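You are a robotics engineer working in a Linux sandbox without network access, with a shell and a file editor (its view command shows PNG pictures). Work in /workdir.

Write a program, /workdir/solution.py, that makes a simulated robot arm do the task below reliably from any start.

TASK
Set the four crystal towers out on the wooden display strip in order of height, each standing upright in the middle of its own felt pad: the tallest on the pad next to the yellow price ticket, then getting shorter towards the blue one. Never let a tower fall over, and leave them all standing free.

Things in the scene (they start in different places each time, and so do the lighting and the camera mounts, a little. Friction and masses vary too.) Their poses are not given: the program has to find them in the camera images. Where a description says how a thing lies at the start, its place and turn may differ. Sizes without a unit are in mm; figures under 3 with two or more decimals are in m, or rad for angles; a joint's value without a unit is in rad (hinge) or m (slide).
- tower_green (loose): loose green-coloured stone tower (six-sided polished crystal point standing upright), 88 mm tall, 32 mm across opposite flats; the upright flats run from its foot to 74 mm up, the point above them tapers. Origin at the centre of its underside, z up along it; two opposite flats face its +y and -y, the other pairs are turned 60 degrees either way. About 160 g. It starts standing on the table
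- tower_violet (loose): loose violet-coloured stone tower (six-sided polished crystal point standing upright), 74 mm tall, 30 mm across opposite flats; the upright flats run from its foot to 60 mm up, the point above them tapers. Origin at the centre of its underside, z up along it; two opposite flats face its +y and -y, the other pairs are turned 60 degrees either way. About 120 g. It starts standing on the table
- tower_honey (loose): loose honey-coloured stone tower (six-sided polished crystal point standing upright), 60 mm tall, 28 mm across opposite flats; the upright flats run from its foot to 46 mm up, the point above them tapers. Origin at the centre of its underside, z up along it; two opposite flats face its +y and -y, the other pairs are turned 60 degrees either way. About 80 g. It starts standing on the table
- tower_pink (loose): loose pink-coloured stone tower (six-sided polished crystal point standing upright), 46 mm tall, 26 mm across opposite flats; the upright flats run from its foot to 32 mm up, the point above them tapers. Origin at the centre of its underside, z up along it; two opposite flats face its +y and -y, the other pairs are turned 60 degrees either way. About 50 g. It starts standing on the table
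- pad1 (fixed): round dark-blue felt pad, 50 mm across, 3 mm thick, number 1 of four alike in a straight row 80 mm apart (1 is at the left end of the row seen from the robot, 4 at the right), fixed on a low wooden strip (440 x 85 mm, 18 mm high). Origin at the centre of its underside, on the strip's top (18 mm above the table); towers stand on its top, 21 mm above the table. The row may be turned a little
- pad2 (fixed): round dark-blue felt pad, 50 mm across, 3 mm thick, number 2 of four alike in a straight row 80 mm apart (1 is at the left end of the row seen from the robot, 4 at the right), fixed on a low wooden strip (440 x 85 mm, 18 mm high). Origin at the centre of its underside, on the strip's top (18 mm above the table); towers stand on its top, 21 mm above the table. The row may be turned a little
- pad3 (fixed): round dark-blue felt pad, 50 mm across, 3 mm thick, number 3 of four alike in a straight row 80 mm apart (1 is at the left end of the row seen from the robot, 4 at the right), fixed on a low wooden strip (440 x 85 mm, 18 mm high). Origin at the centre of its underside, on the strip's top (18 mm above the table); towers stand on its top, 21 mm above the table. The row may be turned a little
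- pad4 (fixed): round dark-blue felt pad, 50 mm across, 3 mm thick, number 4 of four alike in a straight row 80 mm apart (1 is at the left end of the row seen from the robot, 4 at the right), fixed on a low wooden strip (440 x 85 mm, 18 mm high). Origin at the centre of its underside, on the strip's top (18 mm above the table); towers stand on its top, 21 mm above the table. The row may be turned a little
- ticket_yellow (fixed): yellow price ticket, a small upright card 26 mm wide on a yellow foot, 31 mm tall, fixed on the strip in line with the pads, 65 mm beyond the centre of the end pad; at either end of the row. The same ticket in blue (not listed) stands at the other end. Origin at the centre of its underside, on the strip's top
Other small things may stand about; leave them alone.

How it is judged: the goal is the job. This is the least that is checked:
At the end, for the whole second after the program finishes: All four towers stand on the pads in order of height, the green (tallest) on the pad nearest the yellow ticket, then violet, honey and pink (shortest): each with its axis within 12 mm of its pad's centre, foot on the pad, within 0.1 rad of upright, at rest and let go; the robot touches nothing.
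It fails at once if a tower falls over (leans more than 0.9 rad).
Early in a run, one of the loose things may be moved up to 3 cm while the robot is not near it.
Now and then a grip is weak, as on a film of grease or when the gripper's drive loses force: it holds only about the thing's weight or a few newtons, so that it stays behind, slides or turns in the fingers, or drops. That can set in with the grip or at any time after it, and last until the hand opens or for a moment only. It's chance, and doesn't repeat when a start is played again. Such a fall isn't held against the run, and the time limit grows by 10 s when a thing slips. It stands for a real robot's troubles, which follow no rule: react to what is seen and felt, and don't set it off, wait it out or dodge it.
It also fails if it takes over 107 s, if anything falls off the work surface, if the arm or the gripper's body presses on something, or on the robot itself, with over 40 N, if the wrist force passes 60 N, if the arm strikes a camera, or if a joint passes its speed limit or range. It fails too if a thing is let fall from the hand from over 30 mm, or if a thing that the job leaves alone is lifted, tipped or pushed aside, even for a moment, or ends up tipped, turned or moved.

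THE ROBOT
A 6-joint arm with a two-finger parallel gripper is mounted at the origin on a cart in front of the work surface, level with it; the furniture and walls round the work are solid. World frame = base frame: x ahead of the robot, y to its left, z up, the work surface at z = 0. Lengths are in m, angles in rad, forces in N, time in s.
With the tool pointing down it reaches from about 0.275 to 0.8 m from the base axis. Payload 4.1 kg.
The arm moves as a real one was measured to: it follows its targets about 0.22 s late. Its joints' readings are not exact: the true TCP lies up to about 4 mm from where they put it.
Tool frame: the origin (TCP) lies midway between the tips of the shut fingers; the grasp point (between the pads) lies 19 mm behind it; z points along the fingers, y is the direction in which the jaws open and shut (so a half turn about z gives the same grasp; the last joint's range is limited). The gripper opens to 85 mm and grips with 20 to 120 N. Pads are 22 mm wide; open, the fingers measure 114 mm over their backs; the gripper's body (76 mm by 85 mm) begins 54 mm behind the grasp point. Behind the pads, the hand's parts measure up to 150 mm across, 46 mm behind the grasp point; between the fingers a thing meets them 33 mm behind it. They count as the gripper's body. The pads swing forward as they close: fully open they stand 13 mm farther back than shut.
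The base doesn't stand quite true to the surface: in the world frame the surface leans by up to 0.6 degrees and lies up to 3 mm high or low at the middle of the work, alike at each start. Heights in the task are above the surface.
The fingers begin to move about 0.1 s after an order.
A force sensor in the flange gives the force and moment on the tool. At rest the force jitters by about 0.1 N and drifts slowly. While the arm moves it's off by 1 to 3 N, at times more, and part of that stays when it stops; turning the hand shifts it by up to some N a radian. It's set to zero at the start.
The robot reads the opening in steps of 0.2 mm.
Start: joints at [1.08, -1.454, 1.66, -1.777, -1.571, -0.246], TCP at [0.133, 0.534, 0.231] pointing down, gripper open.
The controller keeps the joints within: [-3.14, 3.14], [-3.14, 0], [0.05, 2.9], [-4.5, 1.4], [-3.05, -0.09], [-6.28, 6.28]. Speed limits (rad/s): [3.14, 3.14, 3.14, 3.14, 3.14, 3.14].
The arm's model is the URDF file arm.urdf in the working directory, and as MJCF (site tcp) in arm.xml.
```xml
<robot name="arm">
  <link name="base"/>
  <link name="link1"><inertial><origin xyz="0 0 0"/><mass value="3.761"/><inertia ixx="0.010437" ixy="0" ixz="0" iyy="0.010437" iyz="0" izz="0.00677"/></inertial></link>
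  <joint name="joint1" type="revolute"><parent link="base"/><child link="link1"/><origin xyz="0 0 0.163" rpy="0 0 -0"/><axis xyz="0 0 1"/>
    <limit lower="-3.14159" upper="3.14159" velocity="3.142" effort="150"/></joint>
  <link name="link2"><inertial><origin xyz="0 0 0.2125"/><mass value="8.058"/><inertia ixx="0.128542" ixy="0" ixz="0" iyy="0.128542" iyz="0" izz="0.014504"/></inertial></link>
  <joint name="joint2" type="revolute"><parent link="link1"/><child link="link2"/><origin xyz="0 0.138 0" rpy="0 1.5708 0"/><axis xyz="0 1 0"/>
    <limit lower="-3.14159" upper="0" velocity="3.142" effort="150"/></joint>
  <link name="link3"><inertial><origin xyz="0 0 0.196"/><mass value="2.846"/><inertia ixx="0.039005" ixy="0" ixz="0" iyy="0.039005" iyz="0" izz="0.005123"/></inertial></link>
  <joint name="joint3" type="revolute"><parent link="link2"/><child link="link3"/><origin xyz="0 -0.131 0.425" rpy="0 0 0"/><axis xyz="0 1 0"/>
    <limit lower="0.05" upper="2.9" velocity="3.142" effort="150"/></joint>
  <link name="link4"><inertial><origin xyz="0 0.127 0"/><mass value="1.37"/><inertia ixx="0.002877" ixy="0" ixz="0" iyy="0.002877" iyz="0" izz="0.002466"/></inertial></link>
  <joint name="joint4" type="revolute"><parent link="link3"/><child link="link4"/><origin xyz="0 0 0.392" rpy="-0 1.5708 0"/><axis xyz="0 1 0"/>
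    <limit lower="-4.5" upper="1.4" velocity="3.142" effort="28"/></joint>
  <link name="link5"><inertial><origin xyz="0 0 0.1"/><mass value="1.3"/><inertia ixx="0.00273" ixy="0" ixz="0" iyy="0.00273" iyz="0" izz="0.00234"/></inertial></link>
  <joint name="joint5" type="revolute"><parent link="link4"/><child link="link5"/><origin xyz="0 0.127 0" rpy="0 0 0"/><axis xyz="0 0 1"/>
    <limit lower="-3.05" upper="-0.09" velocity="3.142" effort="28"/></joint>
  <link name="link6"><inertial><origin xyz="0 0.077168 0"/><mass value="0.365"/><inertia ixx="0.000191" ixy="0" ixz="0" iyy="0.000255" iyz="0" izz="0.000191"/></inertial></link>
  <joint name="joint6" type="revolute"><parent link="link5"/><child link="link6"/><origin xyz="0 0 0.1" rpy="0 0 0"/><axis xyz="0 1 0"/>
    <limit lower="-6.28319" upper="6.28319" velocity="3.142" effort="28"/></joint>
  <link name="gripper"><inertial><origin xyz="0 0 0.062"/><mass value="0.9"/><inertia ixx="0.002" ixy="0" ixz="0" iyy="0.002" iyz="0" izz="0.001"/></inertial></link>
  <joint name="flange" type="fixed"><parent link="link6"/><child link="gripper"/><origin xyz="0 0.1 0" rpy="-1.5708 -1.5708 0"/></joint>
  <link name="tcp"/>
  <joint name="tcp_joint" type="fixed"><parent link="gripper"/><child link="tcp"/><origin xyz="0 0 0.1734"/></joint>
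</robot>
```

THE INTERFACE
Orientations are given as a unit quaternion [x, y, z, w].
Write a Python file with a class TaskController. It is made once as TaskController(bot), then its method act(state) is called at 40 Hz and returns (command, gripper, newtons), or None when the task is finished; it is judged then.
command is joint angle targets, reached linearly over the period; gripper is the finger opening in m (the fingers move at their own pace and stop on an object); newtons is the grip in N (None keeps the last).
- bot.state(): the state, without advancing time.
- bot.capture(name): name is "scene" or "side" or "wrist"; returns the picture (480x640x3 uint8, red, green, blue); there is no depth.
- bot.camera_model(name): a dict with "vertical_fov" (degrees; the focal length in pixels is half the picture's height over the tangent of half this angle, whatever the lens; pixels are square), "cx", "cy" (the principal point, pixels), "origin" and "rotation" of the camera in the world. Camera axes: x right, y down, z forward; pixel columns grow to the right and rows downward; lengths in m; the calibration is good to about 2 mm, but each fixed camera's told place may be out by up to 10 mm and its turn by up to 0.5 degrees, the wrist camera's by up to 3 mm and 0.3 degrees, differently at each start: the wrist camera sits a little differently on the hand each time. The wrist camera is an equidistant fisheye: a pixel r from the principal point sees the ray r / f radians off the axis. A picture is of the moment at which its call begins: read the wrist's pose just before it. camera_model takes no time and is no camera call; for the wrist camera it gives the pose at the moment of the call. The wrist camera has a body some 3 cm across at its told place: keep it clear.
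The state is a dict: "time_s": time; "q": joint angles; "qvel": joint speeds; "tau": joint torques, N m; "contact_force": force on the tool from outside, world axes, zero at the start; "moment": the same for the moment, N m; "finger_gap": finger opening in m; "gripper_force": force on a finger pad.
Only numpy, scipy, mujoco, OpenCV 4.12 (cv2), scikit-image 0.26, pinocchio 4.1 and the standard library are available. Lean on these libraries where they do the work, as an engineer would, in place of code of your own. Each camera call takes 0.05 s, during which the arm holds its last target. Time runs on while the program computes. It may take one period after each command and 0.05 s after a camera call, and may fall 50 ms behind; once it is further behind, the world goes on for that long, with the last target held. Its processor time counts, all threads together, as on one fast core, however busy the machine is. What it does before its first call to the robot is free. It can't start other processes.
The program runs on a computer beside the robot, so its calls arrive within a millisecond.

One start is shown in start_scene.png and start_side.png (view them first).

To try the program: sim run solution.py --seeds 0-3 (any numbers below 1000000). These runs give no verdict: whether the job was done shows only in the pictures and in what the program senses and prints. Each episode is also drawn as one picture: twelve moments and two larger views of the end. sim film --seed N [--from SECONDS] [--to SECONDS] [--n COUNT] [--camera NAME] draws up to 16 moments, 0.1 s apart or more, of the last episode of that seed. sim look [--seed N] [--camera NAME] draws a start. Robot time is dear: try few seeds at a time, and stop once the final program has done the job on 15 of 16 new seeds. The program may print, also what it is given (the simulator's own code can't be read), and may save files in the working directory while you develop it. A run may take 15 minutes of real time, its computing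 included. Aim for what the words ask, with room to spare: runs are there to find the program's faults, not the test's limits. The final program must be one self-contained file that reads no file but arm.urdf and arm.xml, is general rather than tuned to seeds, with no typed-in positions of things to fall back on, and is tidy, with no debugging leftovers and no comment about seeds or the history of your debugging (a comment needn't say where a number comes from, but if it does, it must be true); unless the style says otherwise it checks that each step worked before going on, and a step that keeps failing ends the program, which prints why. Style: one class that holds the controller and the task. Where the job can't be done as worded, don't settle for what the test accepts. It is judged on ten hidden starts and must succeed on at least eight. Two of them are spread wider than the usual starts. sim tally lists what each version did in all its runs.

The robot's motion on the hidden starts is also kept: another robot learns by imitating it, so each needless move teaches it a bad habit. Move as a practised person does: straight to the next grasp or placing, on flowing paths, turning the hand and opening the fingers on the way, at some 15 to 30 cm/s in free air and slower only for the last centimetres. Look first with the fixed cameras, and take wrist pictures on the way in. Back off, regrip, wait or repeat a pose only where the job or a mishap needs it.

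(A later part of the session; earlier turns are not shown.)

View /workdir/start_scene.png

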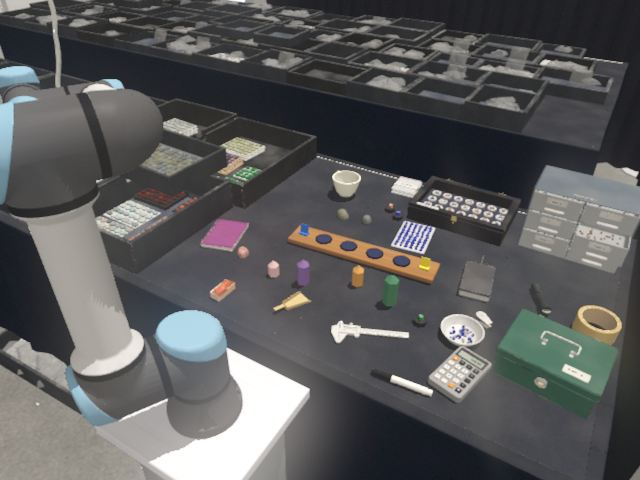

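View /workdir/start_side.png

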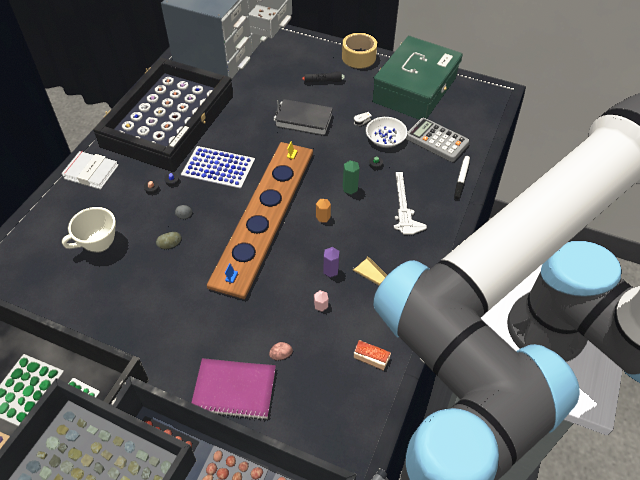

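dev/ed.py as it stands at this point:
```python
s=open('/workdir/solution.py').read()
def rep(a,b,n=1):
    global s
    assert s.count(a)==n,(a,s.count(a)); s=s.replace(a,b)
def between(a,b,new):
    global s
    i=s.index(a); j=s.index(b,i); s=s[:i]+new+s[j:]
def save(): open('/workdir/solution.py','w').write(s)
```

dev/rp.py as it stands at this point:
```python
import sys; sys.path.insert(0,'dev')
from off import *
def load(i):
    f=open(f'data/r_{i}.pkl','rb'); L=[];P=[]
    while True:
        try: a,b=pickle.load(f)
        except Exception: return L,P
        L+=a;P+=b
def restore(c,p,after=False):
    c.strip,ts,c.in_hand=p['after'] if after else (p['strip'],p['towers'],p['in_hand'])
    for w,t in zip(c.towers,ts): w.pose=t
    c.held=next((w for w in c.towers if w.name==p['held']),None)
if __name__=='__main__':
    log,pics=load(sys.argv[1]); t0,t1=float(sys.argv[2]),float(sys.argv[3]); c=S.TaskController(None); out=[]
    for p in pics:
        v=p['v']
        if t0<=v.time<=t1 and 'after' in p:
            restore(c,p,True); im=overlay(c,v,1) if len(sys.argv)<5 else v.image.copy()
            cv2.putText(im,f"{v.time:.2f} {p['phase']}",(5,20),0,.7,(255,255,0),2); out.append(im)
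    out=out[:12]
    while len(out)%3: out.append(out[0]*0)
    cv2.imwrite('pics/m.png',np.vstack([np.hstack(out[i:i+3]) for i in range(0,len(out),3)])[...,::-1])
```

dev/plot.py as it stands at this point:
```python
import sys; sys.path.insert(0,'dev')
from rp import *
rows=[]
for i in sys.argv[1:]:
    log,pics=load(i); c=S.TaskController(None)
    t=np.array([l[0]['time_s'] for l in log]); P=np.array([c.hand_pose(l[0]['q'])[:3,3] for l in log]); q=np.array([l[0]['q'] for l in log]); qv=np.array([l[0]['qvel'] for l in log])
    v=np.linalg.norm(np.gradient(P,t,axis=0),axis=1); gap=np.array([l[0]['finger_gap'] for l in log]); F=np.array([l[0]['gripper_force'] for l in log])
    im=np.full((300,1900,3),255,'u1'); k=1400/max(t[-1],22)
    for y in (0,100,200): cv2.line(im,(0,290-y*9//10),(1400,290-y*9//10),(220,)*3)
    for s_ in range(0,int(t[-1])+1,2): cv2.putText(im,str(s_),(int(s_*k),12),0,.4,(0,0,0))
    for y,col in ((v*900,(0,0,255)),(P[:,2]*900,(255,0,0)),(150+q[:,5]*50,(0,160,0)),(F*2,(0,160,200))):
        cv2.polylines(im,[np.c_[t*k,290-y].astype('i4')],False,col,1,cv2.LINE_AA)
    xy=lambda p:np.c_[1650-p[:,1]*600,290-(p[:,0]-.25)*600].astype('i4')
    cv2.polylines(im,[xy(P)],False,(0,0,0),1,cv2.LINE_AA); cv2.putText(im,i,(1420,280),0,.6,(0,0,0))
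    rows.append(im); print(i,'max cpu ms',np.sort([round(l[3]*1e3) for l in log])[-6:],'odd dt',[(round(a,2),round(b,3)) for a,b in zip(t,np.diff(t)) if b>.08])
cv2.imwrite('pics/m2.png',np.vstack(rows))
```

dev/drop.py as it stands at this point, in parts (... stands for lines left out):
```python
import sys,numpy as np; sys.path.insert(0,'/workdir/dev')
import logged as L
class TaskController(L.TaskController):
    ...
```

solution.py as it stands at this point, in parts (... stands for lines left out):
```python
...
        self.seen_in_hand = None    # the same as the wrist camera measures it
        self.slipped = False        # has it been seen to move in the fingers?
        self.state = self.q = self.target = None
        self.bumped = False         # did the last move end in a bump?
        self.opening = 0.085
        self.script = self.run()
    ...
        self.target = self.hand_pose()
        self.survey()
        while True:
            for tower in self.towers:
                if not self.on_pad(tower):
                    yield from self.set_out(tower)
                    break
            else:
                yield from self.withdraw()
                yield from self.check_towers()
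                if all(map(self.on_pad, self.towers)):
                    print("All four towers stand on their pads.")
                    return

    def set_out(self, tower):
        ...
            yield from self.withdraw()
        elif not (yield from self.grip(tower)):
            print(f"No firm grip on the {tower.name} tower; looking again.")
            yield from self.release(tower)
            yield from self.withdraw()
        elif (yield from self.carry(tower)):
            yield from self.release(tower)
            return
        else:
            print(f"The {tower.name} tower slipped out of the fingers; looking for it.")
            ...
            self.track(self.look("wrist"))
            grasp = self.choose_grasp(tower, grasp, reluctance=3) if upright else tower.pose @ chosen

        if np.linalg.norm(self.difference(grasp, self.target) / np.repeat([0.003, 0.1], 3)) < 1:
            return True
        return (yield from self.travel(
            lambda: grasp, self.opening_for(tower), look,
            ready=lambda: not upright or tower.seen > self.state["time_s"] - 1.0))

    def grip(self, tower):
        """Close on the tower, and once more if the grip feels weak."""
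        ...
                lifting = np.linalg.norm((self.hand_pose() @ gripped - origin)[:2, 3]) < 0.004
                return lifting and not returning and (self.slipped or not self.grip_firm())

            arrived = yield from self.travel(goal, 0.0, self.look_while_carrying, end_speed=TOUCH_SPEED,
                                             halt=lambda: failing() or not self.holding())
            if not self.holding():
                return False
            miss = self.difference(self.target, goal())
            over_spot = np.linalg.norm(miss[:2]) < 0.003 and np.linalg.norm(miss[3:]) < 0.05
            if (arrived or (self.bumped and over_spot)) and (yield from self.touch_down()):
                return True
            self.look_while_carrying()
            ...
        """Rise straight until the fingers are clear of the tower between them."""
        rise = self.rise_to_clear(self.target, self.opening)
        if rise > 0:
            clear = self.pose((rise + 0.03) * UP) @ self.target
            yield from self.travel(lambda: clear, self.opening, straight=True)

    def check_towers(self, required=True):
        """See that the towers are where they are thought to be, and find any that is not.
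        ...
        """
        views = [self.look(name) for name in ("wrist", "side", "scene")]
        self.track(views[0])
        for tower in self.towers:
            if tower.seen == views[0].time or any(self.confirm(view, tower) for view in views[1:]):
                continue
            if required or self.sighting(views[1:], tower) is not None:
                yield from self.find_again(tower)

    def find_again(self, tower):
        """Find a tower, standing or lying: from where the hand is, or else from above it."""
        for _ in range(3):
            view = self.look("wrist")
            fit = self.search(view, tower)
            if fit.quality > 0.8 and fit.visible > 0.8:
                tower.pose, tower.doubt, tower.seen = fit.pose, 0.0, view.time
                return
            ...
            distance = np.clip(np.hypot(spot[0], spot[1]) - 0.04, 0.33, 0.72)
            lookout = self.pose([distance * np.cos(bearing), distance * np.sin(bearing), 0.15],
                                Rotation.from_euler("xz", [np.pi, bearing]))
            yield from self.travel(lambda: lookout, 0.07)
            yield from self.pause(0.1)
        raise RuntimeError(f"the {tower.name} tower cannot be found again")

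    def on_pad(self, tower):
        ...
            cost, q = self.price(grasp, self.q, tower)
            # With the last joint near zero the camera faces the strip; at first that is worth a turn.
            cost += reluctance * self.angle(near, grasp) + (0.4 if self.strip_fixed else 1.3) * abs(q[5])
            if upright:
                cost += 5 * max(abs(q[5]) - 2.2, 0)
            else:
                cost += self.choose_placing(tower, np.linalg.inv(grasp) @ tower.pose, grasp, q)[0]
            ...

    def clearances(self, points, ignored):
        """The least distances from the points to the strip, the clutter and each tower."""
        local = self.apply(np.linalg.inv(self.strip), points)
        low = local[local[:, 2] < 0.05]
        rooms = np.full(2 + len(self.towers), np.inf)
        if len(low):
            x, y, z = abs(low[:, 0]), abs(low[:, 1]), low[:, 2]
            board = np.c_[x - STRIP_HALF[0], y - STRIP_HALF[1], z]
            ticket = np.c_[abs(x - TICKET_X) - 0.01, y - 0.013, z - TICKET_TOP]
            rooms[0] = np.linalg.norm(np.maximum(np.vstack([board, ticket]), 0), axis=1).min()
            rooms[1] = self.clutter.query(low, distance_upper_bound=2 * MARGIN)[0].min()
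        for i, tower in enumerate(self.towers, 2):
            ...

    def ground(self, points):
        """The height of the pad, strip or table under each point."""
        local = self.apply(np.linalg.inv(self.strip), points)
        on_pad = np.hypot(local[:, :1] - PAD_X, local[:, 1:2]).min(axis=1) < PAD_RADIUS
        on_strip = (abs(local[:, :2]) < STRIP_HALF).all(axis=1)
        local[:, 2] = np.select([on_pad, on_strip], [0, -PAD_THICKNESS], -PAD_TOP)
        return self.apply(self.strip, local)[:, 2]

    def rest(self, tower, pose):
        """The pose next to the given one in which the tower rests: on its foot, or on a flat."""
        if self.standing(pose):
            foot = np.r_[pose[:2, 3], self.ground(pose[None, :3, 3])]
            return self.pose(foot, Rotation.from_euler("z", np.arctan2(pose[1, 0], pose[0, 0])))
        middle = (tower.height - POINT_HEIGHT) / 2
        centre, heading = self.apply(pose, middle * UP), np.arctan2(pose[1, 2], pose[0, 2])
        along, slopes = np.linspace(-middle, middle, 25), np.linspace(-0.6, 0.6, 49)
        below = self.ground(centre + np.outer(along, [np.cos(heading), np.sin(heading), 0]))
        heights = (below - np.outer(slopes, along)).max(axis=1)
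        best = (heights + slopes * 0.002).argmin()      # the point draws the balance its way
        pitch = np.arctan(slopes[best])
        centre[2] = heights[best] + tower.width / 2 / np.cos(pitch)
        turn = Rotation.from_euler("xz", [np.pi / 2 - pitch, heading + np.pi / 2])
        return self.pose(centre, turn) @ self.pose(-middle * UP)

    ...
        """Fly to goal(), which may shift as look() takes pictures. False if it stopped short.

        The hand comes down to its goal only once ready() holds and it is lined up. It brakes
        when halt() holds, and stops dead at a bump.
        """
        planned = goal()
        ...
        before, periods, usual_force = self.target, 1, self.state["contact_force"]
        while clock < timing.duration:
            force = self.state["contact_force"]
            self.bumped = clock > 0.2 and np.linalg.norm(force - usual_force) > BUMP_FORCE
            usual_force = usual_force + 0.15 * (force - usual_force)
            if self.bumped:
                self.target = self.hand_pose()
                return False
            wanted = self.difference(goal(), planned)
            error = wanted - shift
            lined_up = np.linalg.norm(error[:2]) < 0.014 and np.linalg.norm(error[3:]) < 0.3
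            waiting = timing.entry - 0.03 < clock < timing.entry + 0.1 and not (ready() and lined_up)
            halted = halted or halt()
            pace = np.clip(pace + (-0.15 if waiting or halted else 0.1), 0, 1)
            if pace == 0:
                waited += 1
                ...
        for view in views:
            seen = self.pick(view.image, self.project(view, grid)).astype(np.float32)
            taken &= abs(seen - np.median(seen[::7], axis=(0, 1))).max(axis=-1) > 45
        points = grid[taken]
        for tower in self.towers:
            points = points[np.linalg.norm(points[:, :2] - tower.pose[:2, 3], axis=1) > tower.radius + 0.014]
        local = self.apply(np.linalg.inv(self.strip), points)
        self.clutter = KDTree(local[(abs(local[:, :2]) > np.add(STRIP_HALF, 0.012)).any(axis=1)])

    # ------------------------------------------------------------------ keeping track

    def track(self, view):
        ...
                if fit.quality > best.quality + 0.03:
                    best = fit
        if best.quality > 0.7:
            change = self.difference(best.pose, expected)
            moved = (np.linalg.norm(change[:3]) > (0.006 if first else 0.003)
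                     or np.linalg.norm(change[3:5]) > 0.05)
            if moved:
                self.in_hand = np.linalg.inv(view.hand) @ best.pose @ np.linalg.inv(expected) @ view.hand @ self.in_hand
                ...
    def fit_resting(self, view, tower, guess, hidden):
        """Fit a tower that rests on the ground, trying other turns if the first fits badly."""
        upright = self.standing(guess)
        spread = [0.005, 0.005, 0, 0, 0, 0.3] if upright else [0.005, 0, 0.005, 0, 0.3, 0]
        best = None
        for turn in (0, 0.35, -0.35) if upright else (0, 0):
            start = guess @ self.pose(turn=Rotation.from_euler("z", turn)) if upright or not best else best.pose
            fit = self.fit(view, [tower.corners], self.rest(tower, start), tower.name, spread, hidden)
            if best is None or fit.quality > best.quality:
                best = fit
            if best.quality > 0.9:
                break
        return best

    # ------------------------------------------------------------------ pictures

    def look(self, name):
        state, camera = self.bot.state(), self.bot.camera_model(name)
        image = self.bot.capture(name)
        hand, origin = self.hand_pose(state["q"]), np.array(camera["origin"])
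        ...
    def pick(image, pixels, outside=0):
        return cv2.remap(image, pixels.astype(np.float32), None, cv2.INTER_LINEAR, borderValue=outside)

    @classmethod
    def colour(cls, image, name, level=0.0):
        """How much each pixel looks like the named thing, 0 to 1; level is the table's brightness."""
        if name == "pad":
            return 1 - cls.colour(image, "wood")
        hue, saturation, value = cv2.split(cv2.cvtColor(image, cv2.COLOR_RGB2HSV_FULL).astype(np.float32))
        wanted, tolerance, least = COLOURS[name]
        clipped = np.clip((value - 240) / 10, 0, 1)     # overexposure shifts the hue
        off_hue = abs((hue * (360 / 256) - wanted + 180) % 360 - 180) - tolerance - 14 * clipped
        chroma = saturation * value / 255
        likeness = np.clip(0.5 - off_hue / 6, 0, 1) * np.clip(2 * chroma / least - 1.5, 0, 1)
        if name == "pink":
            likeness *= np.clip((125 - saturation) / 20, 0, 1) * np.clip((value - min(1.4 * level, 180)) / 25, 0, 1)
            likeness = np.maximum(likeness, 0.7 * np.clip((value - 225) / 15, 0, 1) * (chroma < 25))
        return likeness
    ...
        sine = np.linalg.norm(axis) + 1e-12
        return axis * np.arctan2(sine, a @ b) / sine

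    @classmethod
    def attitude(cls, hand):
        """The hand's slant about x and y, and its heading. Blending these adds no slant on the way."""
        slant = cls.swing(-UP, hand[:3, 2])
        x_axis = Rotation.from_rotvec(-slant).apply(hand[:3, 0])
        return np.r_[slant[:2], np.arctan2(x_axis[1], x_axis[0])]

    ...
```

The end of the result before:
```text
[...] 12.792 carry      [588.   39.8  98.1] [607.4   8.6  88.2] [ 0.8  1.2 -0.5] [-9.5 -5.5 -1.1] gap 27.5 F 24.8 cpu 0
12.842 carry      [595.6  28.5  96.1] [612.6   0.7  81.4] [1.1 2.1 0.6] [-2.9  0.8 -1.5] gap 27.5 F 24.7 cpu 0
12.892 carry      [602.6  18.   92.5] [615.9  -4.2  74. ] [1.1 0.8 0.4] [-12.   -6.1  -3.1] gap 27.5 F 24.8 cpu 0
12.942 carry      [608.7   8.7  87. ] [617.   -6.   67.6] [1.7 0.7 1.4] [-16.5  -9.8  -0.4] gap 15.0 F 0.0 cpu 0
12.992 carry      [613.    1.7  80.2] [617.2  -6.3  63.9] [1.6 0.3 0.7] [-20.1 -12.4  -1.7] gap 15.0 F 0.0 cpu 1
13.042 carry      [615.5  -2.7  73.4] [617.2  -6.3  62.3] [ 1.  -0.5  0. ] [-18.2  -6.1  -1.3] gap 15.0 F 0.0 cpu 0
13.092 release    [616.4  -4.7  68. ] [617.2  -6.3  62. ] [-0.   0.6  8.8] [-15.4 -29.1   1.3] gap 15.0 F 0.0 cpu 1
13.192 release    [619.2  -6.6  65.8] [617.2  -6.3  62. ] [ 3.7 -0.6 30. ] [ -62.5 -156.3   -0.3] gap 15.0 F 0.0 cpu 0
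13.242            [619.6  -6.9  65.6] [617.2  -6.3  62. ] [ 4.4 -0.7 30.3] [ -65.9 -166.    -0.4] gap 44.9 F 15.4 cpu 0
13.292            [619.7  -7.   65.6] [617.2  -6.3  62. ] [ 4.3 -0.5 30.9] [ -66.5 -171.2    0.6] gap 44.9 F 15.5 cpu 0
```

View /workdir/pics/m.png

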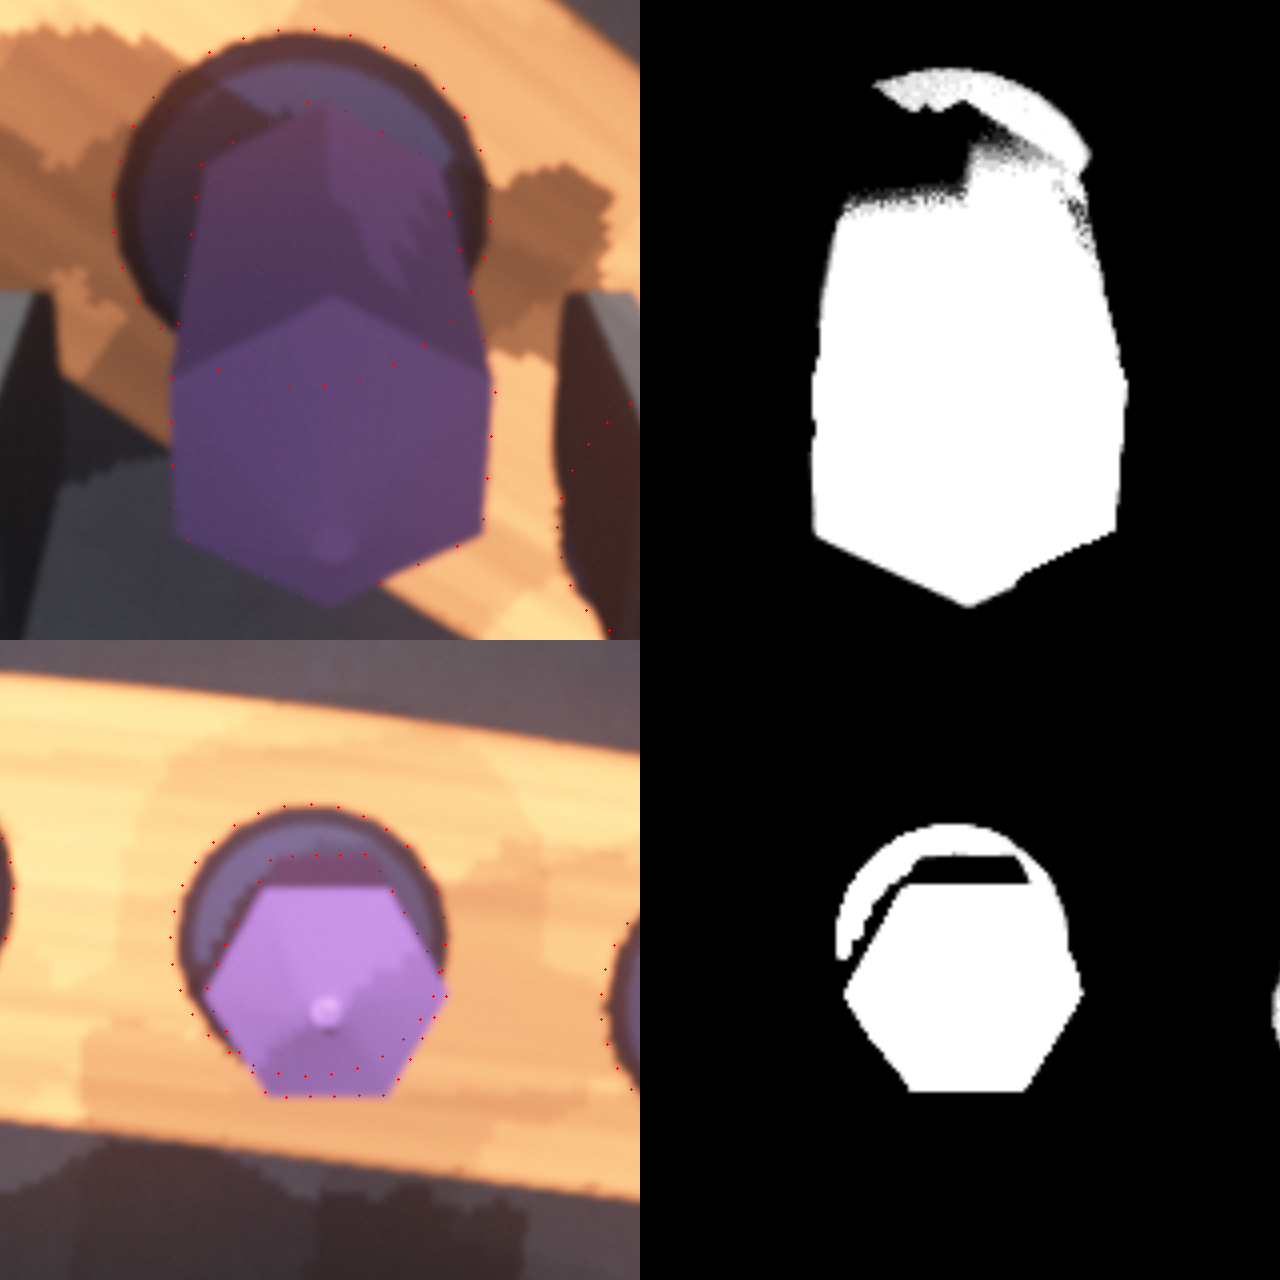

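```bash
cd /workdir; python3 - <<'E'
import sys; sys.path.insert(0,'dev')
from ed import *
rep('''        if name == "pink":
''','''        if name == "violet":    # glare from the wood reddens its shaded faces
            likeness = np.maximum(likeness, 0.5 * (abs(hue * (360 / 256) - 305) < 18) * (chroma > least))
        if name == "pink":
''')
rep('''                     or np.linalg.norm(change[3:5]) > 0.05)''','''                     or np.linalg.norm(best.pose[:3, 2] - expected[:3, 2]) > 0.05)''')
rep('''            change = self.difference(best.pose, expected)
            moved = (np.linalg.norm(change[:3]) >''','''            moved = (np.linalg.norm(best.pose[:3, 3] - expected[:3, 3]) >''')
between('        if self.standing(pose):\n            foot','        middle = (tower.height','''        if self.standing(pose):
            foot = np.r_[pose[:2, 3], self.ground(pose[None, :3, 3])]
            turn = Rotation.from_euler("z", np.arctan2(pose[1, 0], pose[0, 0]))
            for centre in map(self.pad_centre, self.towers):
                outward = np.r_[(foot - centre)[:2], 0]
                overhang = np.linalg.norm(outward) - PAD_RADIUS
                if -0.002 < overhang < 0.9 * tower.radius:      # half on a pad, it leans
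                    lean = PAD_THICKNESS / (overhang + tower.radius)
                    foot[2] = centre[2] - lean * overhang
                    turn = Rotation.from_rotvec(lean * np.cross(UP, outward) / np.linalg.norm(outward)) * turn
            return self.pose(foot, turn)
''')
between('        spread = [0.005, 0.005, 0, 0, 0, 0.3] if upright','    # ------------------------------------------------------------------ pictures','''        best = None
        for turn in (0, 0.35, -0.35, 0) if upright else (0, 0):
            start = best.pose if best and not turn else guess @ self.pose(turn=Rotation.from_euler("z", turn))
            start = self.rest(tower, start)
            lean = 0.05 * (start[2, 2] < 0.999)
            spread = [0.005, 0.005, 0, lean, lean, 0.3] if upright else [0.005, 0, 0.005, 0, 0.3, 0]
            fit = self.fit(view, [tower.corners], start, tower.name, spread, hidden)
            if best is None or fit.quality > best.quality:
                best = fit
            if best.quality > 0.88:
                break
        return best

''')
rep('''        local = self.apply(np.linalg.inv(self.strip), points)
        self.clutter = KDTree(local[(abs(local[:, :2]) > np.add(STRIP_HALF, 0.012)).any(axis=1)])
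''','''        local = self.apply(np.linalg.inv(self.strip), points)
        local = local[(abs(local[:, :2]) > np.add(STRIP_HALF, 0.012)).any(axis=1)]
        # Something seen only high up must stand on a base too dark to make out.
        raised = grid[taken[:, 2] & ~taken[:, 0], 2]
        raised = self.apply(np.linalg.inv(self.strip), raised)
        raised = raised[KDTree(local).query(raised)[0] < 1e-6]
        self.clutter = KDTree(np.vstack([local, *(raised + offset for offset in self.ring(0.014, 8, -0.012))]))
''')
between('        points = grid[taken]\n','    # ------------------------------------------------------------------ keeping track','''        for tower in self.towers:
            taken &= np.linalg.norm(grid[..., :2] - tower.pose[:2, 3], axis=-1) > tower.radius + 0.014
        local = self.apply(np.linalg.inv(self.strip), grid)
        taken &= (abs(local[..., :2]) > np.add(STRIP_HALF, 0.012)).any(axis=-1)
        # Something seen only well above the table must stand on a base too dark to make out.
        floating = taken[:, 1:].any(axis=1) & ~taken[:, 0]
        bases = local[floating, :1] + self.ring(0.014, 8, 0.002)
        self.clutter = KDTree(np.vstack([local[taken], bases.reshape(-1, 3)]))

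''')
rep('''            self.bumped = clock > 0.2 and np.linalg''','''            self.bumped = not straight and clock > 0.2 and np.linalg''')
rep('''            if self.bumped:
                self.target = self.hand_pose()
''','''            halted = halted or halt()
            if self.bumped or (halted and self.target[2, 3] < self.hand_pose()[2, 3] - 0.003):
                self.target = self.hand_pose()
''')
rep('''            halted = halted or halt()
            pace''','''            pace''')
rep("when halt() holds, and stops dead at a bump.","when halt() holds, and stops dead if it is then descending or if it bumps into something.")
rep('''            yield from self.release(tower)
            yield from self.pause(0.4)
''','''            yield from self.release(tower)
            yield from self.rise(0.03)
''')
rep('''            clear = self.pose((rise + 0.03) * UP) @ self.target
            yield from self.travel(lambda: clear, self.opening, straight=True)
''','''            yield from self.rise(rise + 0.03)

    def rise(self, height):
        above = self.pose(height * UP) @ self.target
        yield from self.travel(lambda: above, self.opening, straight=True)
''')
rep('''        for _ in range(3):
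            view = self.look("wrist")
            fit = self.search(view, tower)
            if fit.quality > 0.8 and fit.visible > 0.8:''','''        for good_enough in (0.8, 0.72, 0.62):
            view = self.look("wrist")
            fit = self.search(view, tower)
            if fit.quality > good_enough and fit.visible > good_enough and fit.merit > 0.4:''')
rep('''            yield from self.travel(lambda: lookout, 0.07)
            yield from self.pause(0.1)
''','''            if np.linalg.norm((lookout - self.target)[:3, 3]) > 0.02:
                yield from self.travel(lambda: lookout, 0.07)
            yield from self.pause(0.1)
''')
rep('''        return (yield from self.travel(
            lambda: grasp, self.opening_for(tower), look,
            ready=lambda: not upright or tower.seen > self.state["time_s"] - 1.0))
''','''        arrived = yield from self.travel(
            lambda: grasp, self.opening_for(tower), look,
            ready=lambda: not upright or tower.seen > self.state["time_s"] - 1.0)
        if self.bumped:
            self.blocked.append(grasp)
        return arrived
''')
rep('''            if upright:
                cost += 5 * max''','''            cost += sum(IMPOSSIBLE for blocked in self.blocked if self.alike(grasp, blocked, 0.005, 0.1))
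            if upright:
                cost += 5 * max''')
rep('''        if np.linalg.norm(self.difference(grasp, self.target) / np.repeat([0.003, 0.1], 3)) < 1:''','''        if self.alike(grasp, self.target, 0.003, 0.1):''')
rep('''        self.bumped = False ''','''        self.blocked = []           # grasps that the hand bumped into something on its way to
        self.bumped = False ''')
rep('''    @classmethod
    def angle(cls, a, b):''','''    @classmethod
    def alike(cls, a, b, distance, angle):
        return np.linalg.norm((a - b)[:3, 3]) < distance and cls.angle(a, b) < angle

    @classmethod
    def angle(cls, a, b):''')
save()
E
python3 - <<'E'
import sys; sys.path.insert(0,'/workdir/dev')
from rp import *
c=S.TaskController(None); np.set_printoptions(precision=3,suppress=True)
for i,k,t0,t1 in ((2091,1,10,12.5),(2049,0,5.5,9),(2048,2,13.4,14.6)):
  log,pics=load(i)
  for p in pics:
    v=p['v']
    if t0<v.time<t1:
        restore(c,p); w=c.towers[k]; f=c.search(v,w); print(i,v.name,round(f.quality,2),round(f.visible,2),round(f.merit,2),f.pose[:3,3],f.pose[:3,2],c.pad_centre(w))
E
python3 dev/off.py | cut -c1-60 | head -3; python3 dev/plot.py 2052 2048 2083 2047
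```

View /workdir/pics/m2.png

View /workdir/pics/m.png

```text
0.304 [ 0.8485 -0.8654  0.    ] [0.6319 0.0443] -101.0 [-13.
0.242 [-0.8256 -0.9337  0.    ] [ 0.6416 -0.055 ] 96.7 [-10.
0.246 [ 1.7206 -0.5214  0.    ] [0.619  0.0923] 79.7 [31.525
2052 max cpu ms [186 280 439 439 441 449] odd dt [(np.float64(0.0), np.float64(0.367)), (np.float64(18.62), np.float64(0.525)), (np.float64(20.77), np.float64(0.533)), (np.float64(21.8), np.float64(0.525)), (np.float64(22.82), np.float64(0.533))]
2048 max cpu ms [ 33  33  39 184 279 456] odd dt [(np.float64(0.0), np.float64(0.367)), (np.float64(13.64), np.float64(0.475)), (np.float64(14.42), np.float64(0.3))]
2083 max cpu ms [ 45  47  47  48 214 275] odd dt [(np.float64(0.0), np.float64(0.367)), (np.float64(14.14), np.float64(0.325))]
2047 max cpu ms [ 26  26  29  30 220 279] odd dt [(np.float64(0.0), np.float64(0.358)), (np.float64(5.88), np.float64(0.225))]
Traceback (most recent call last):
  File "<stdin>", line 9, in <module>
  File "/workdir/solution.py", line 835, in search
    matches.append(self.match(view, [tower.corners], guess, tower.name, hidden, 0.03))
                   ~~~~~~~~~~^^^^^^^^^^^^^^^^^^^^^^^^^^^^^^^^^^^^^^^^^^^^^^^^^^^^^^^^
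  File "/workdir/solution.py", line 971, in match
    _, score, _, best = cv2.minMaxLoc(cv2.matchTemplate(votes, template, cv2.TM_CCORR))
                                      ~~~~~~~~~~~~~~~~~^^^^^^^^^^^^^^^^^^^^^^^^^^^^^^^
cv2.error: OpenCV(4.12.0) /io/opencv/modules/imgproc/src/templmatch.cpp:1168: error: (-215:Assertion failed) (depth == CV_8U || depth == CV_32F) && type == _templ.type() && _img.dims() <= 2 in function 'matchTemplate'
```

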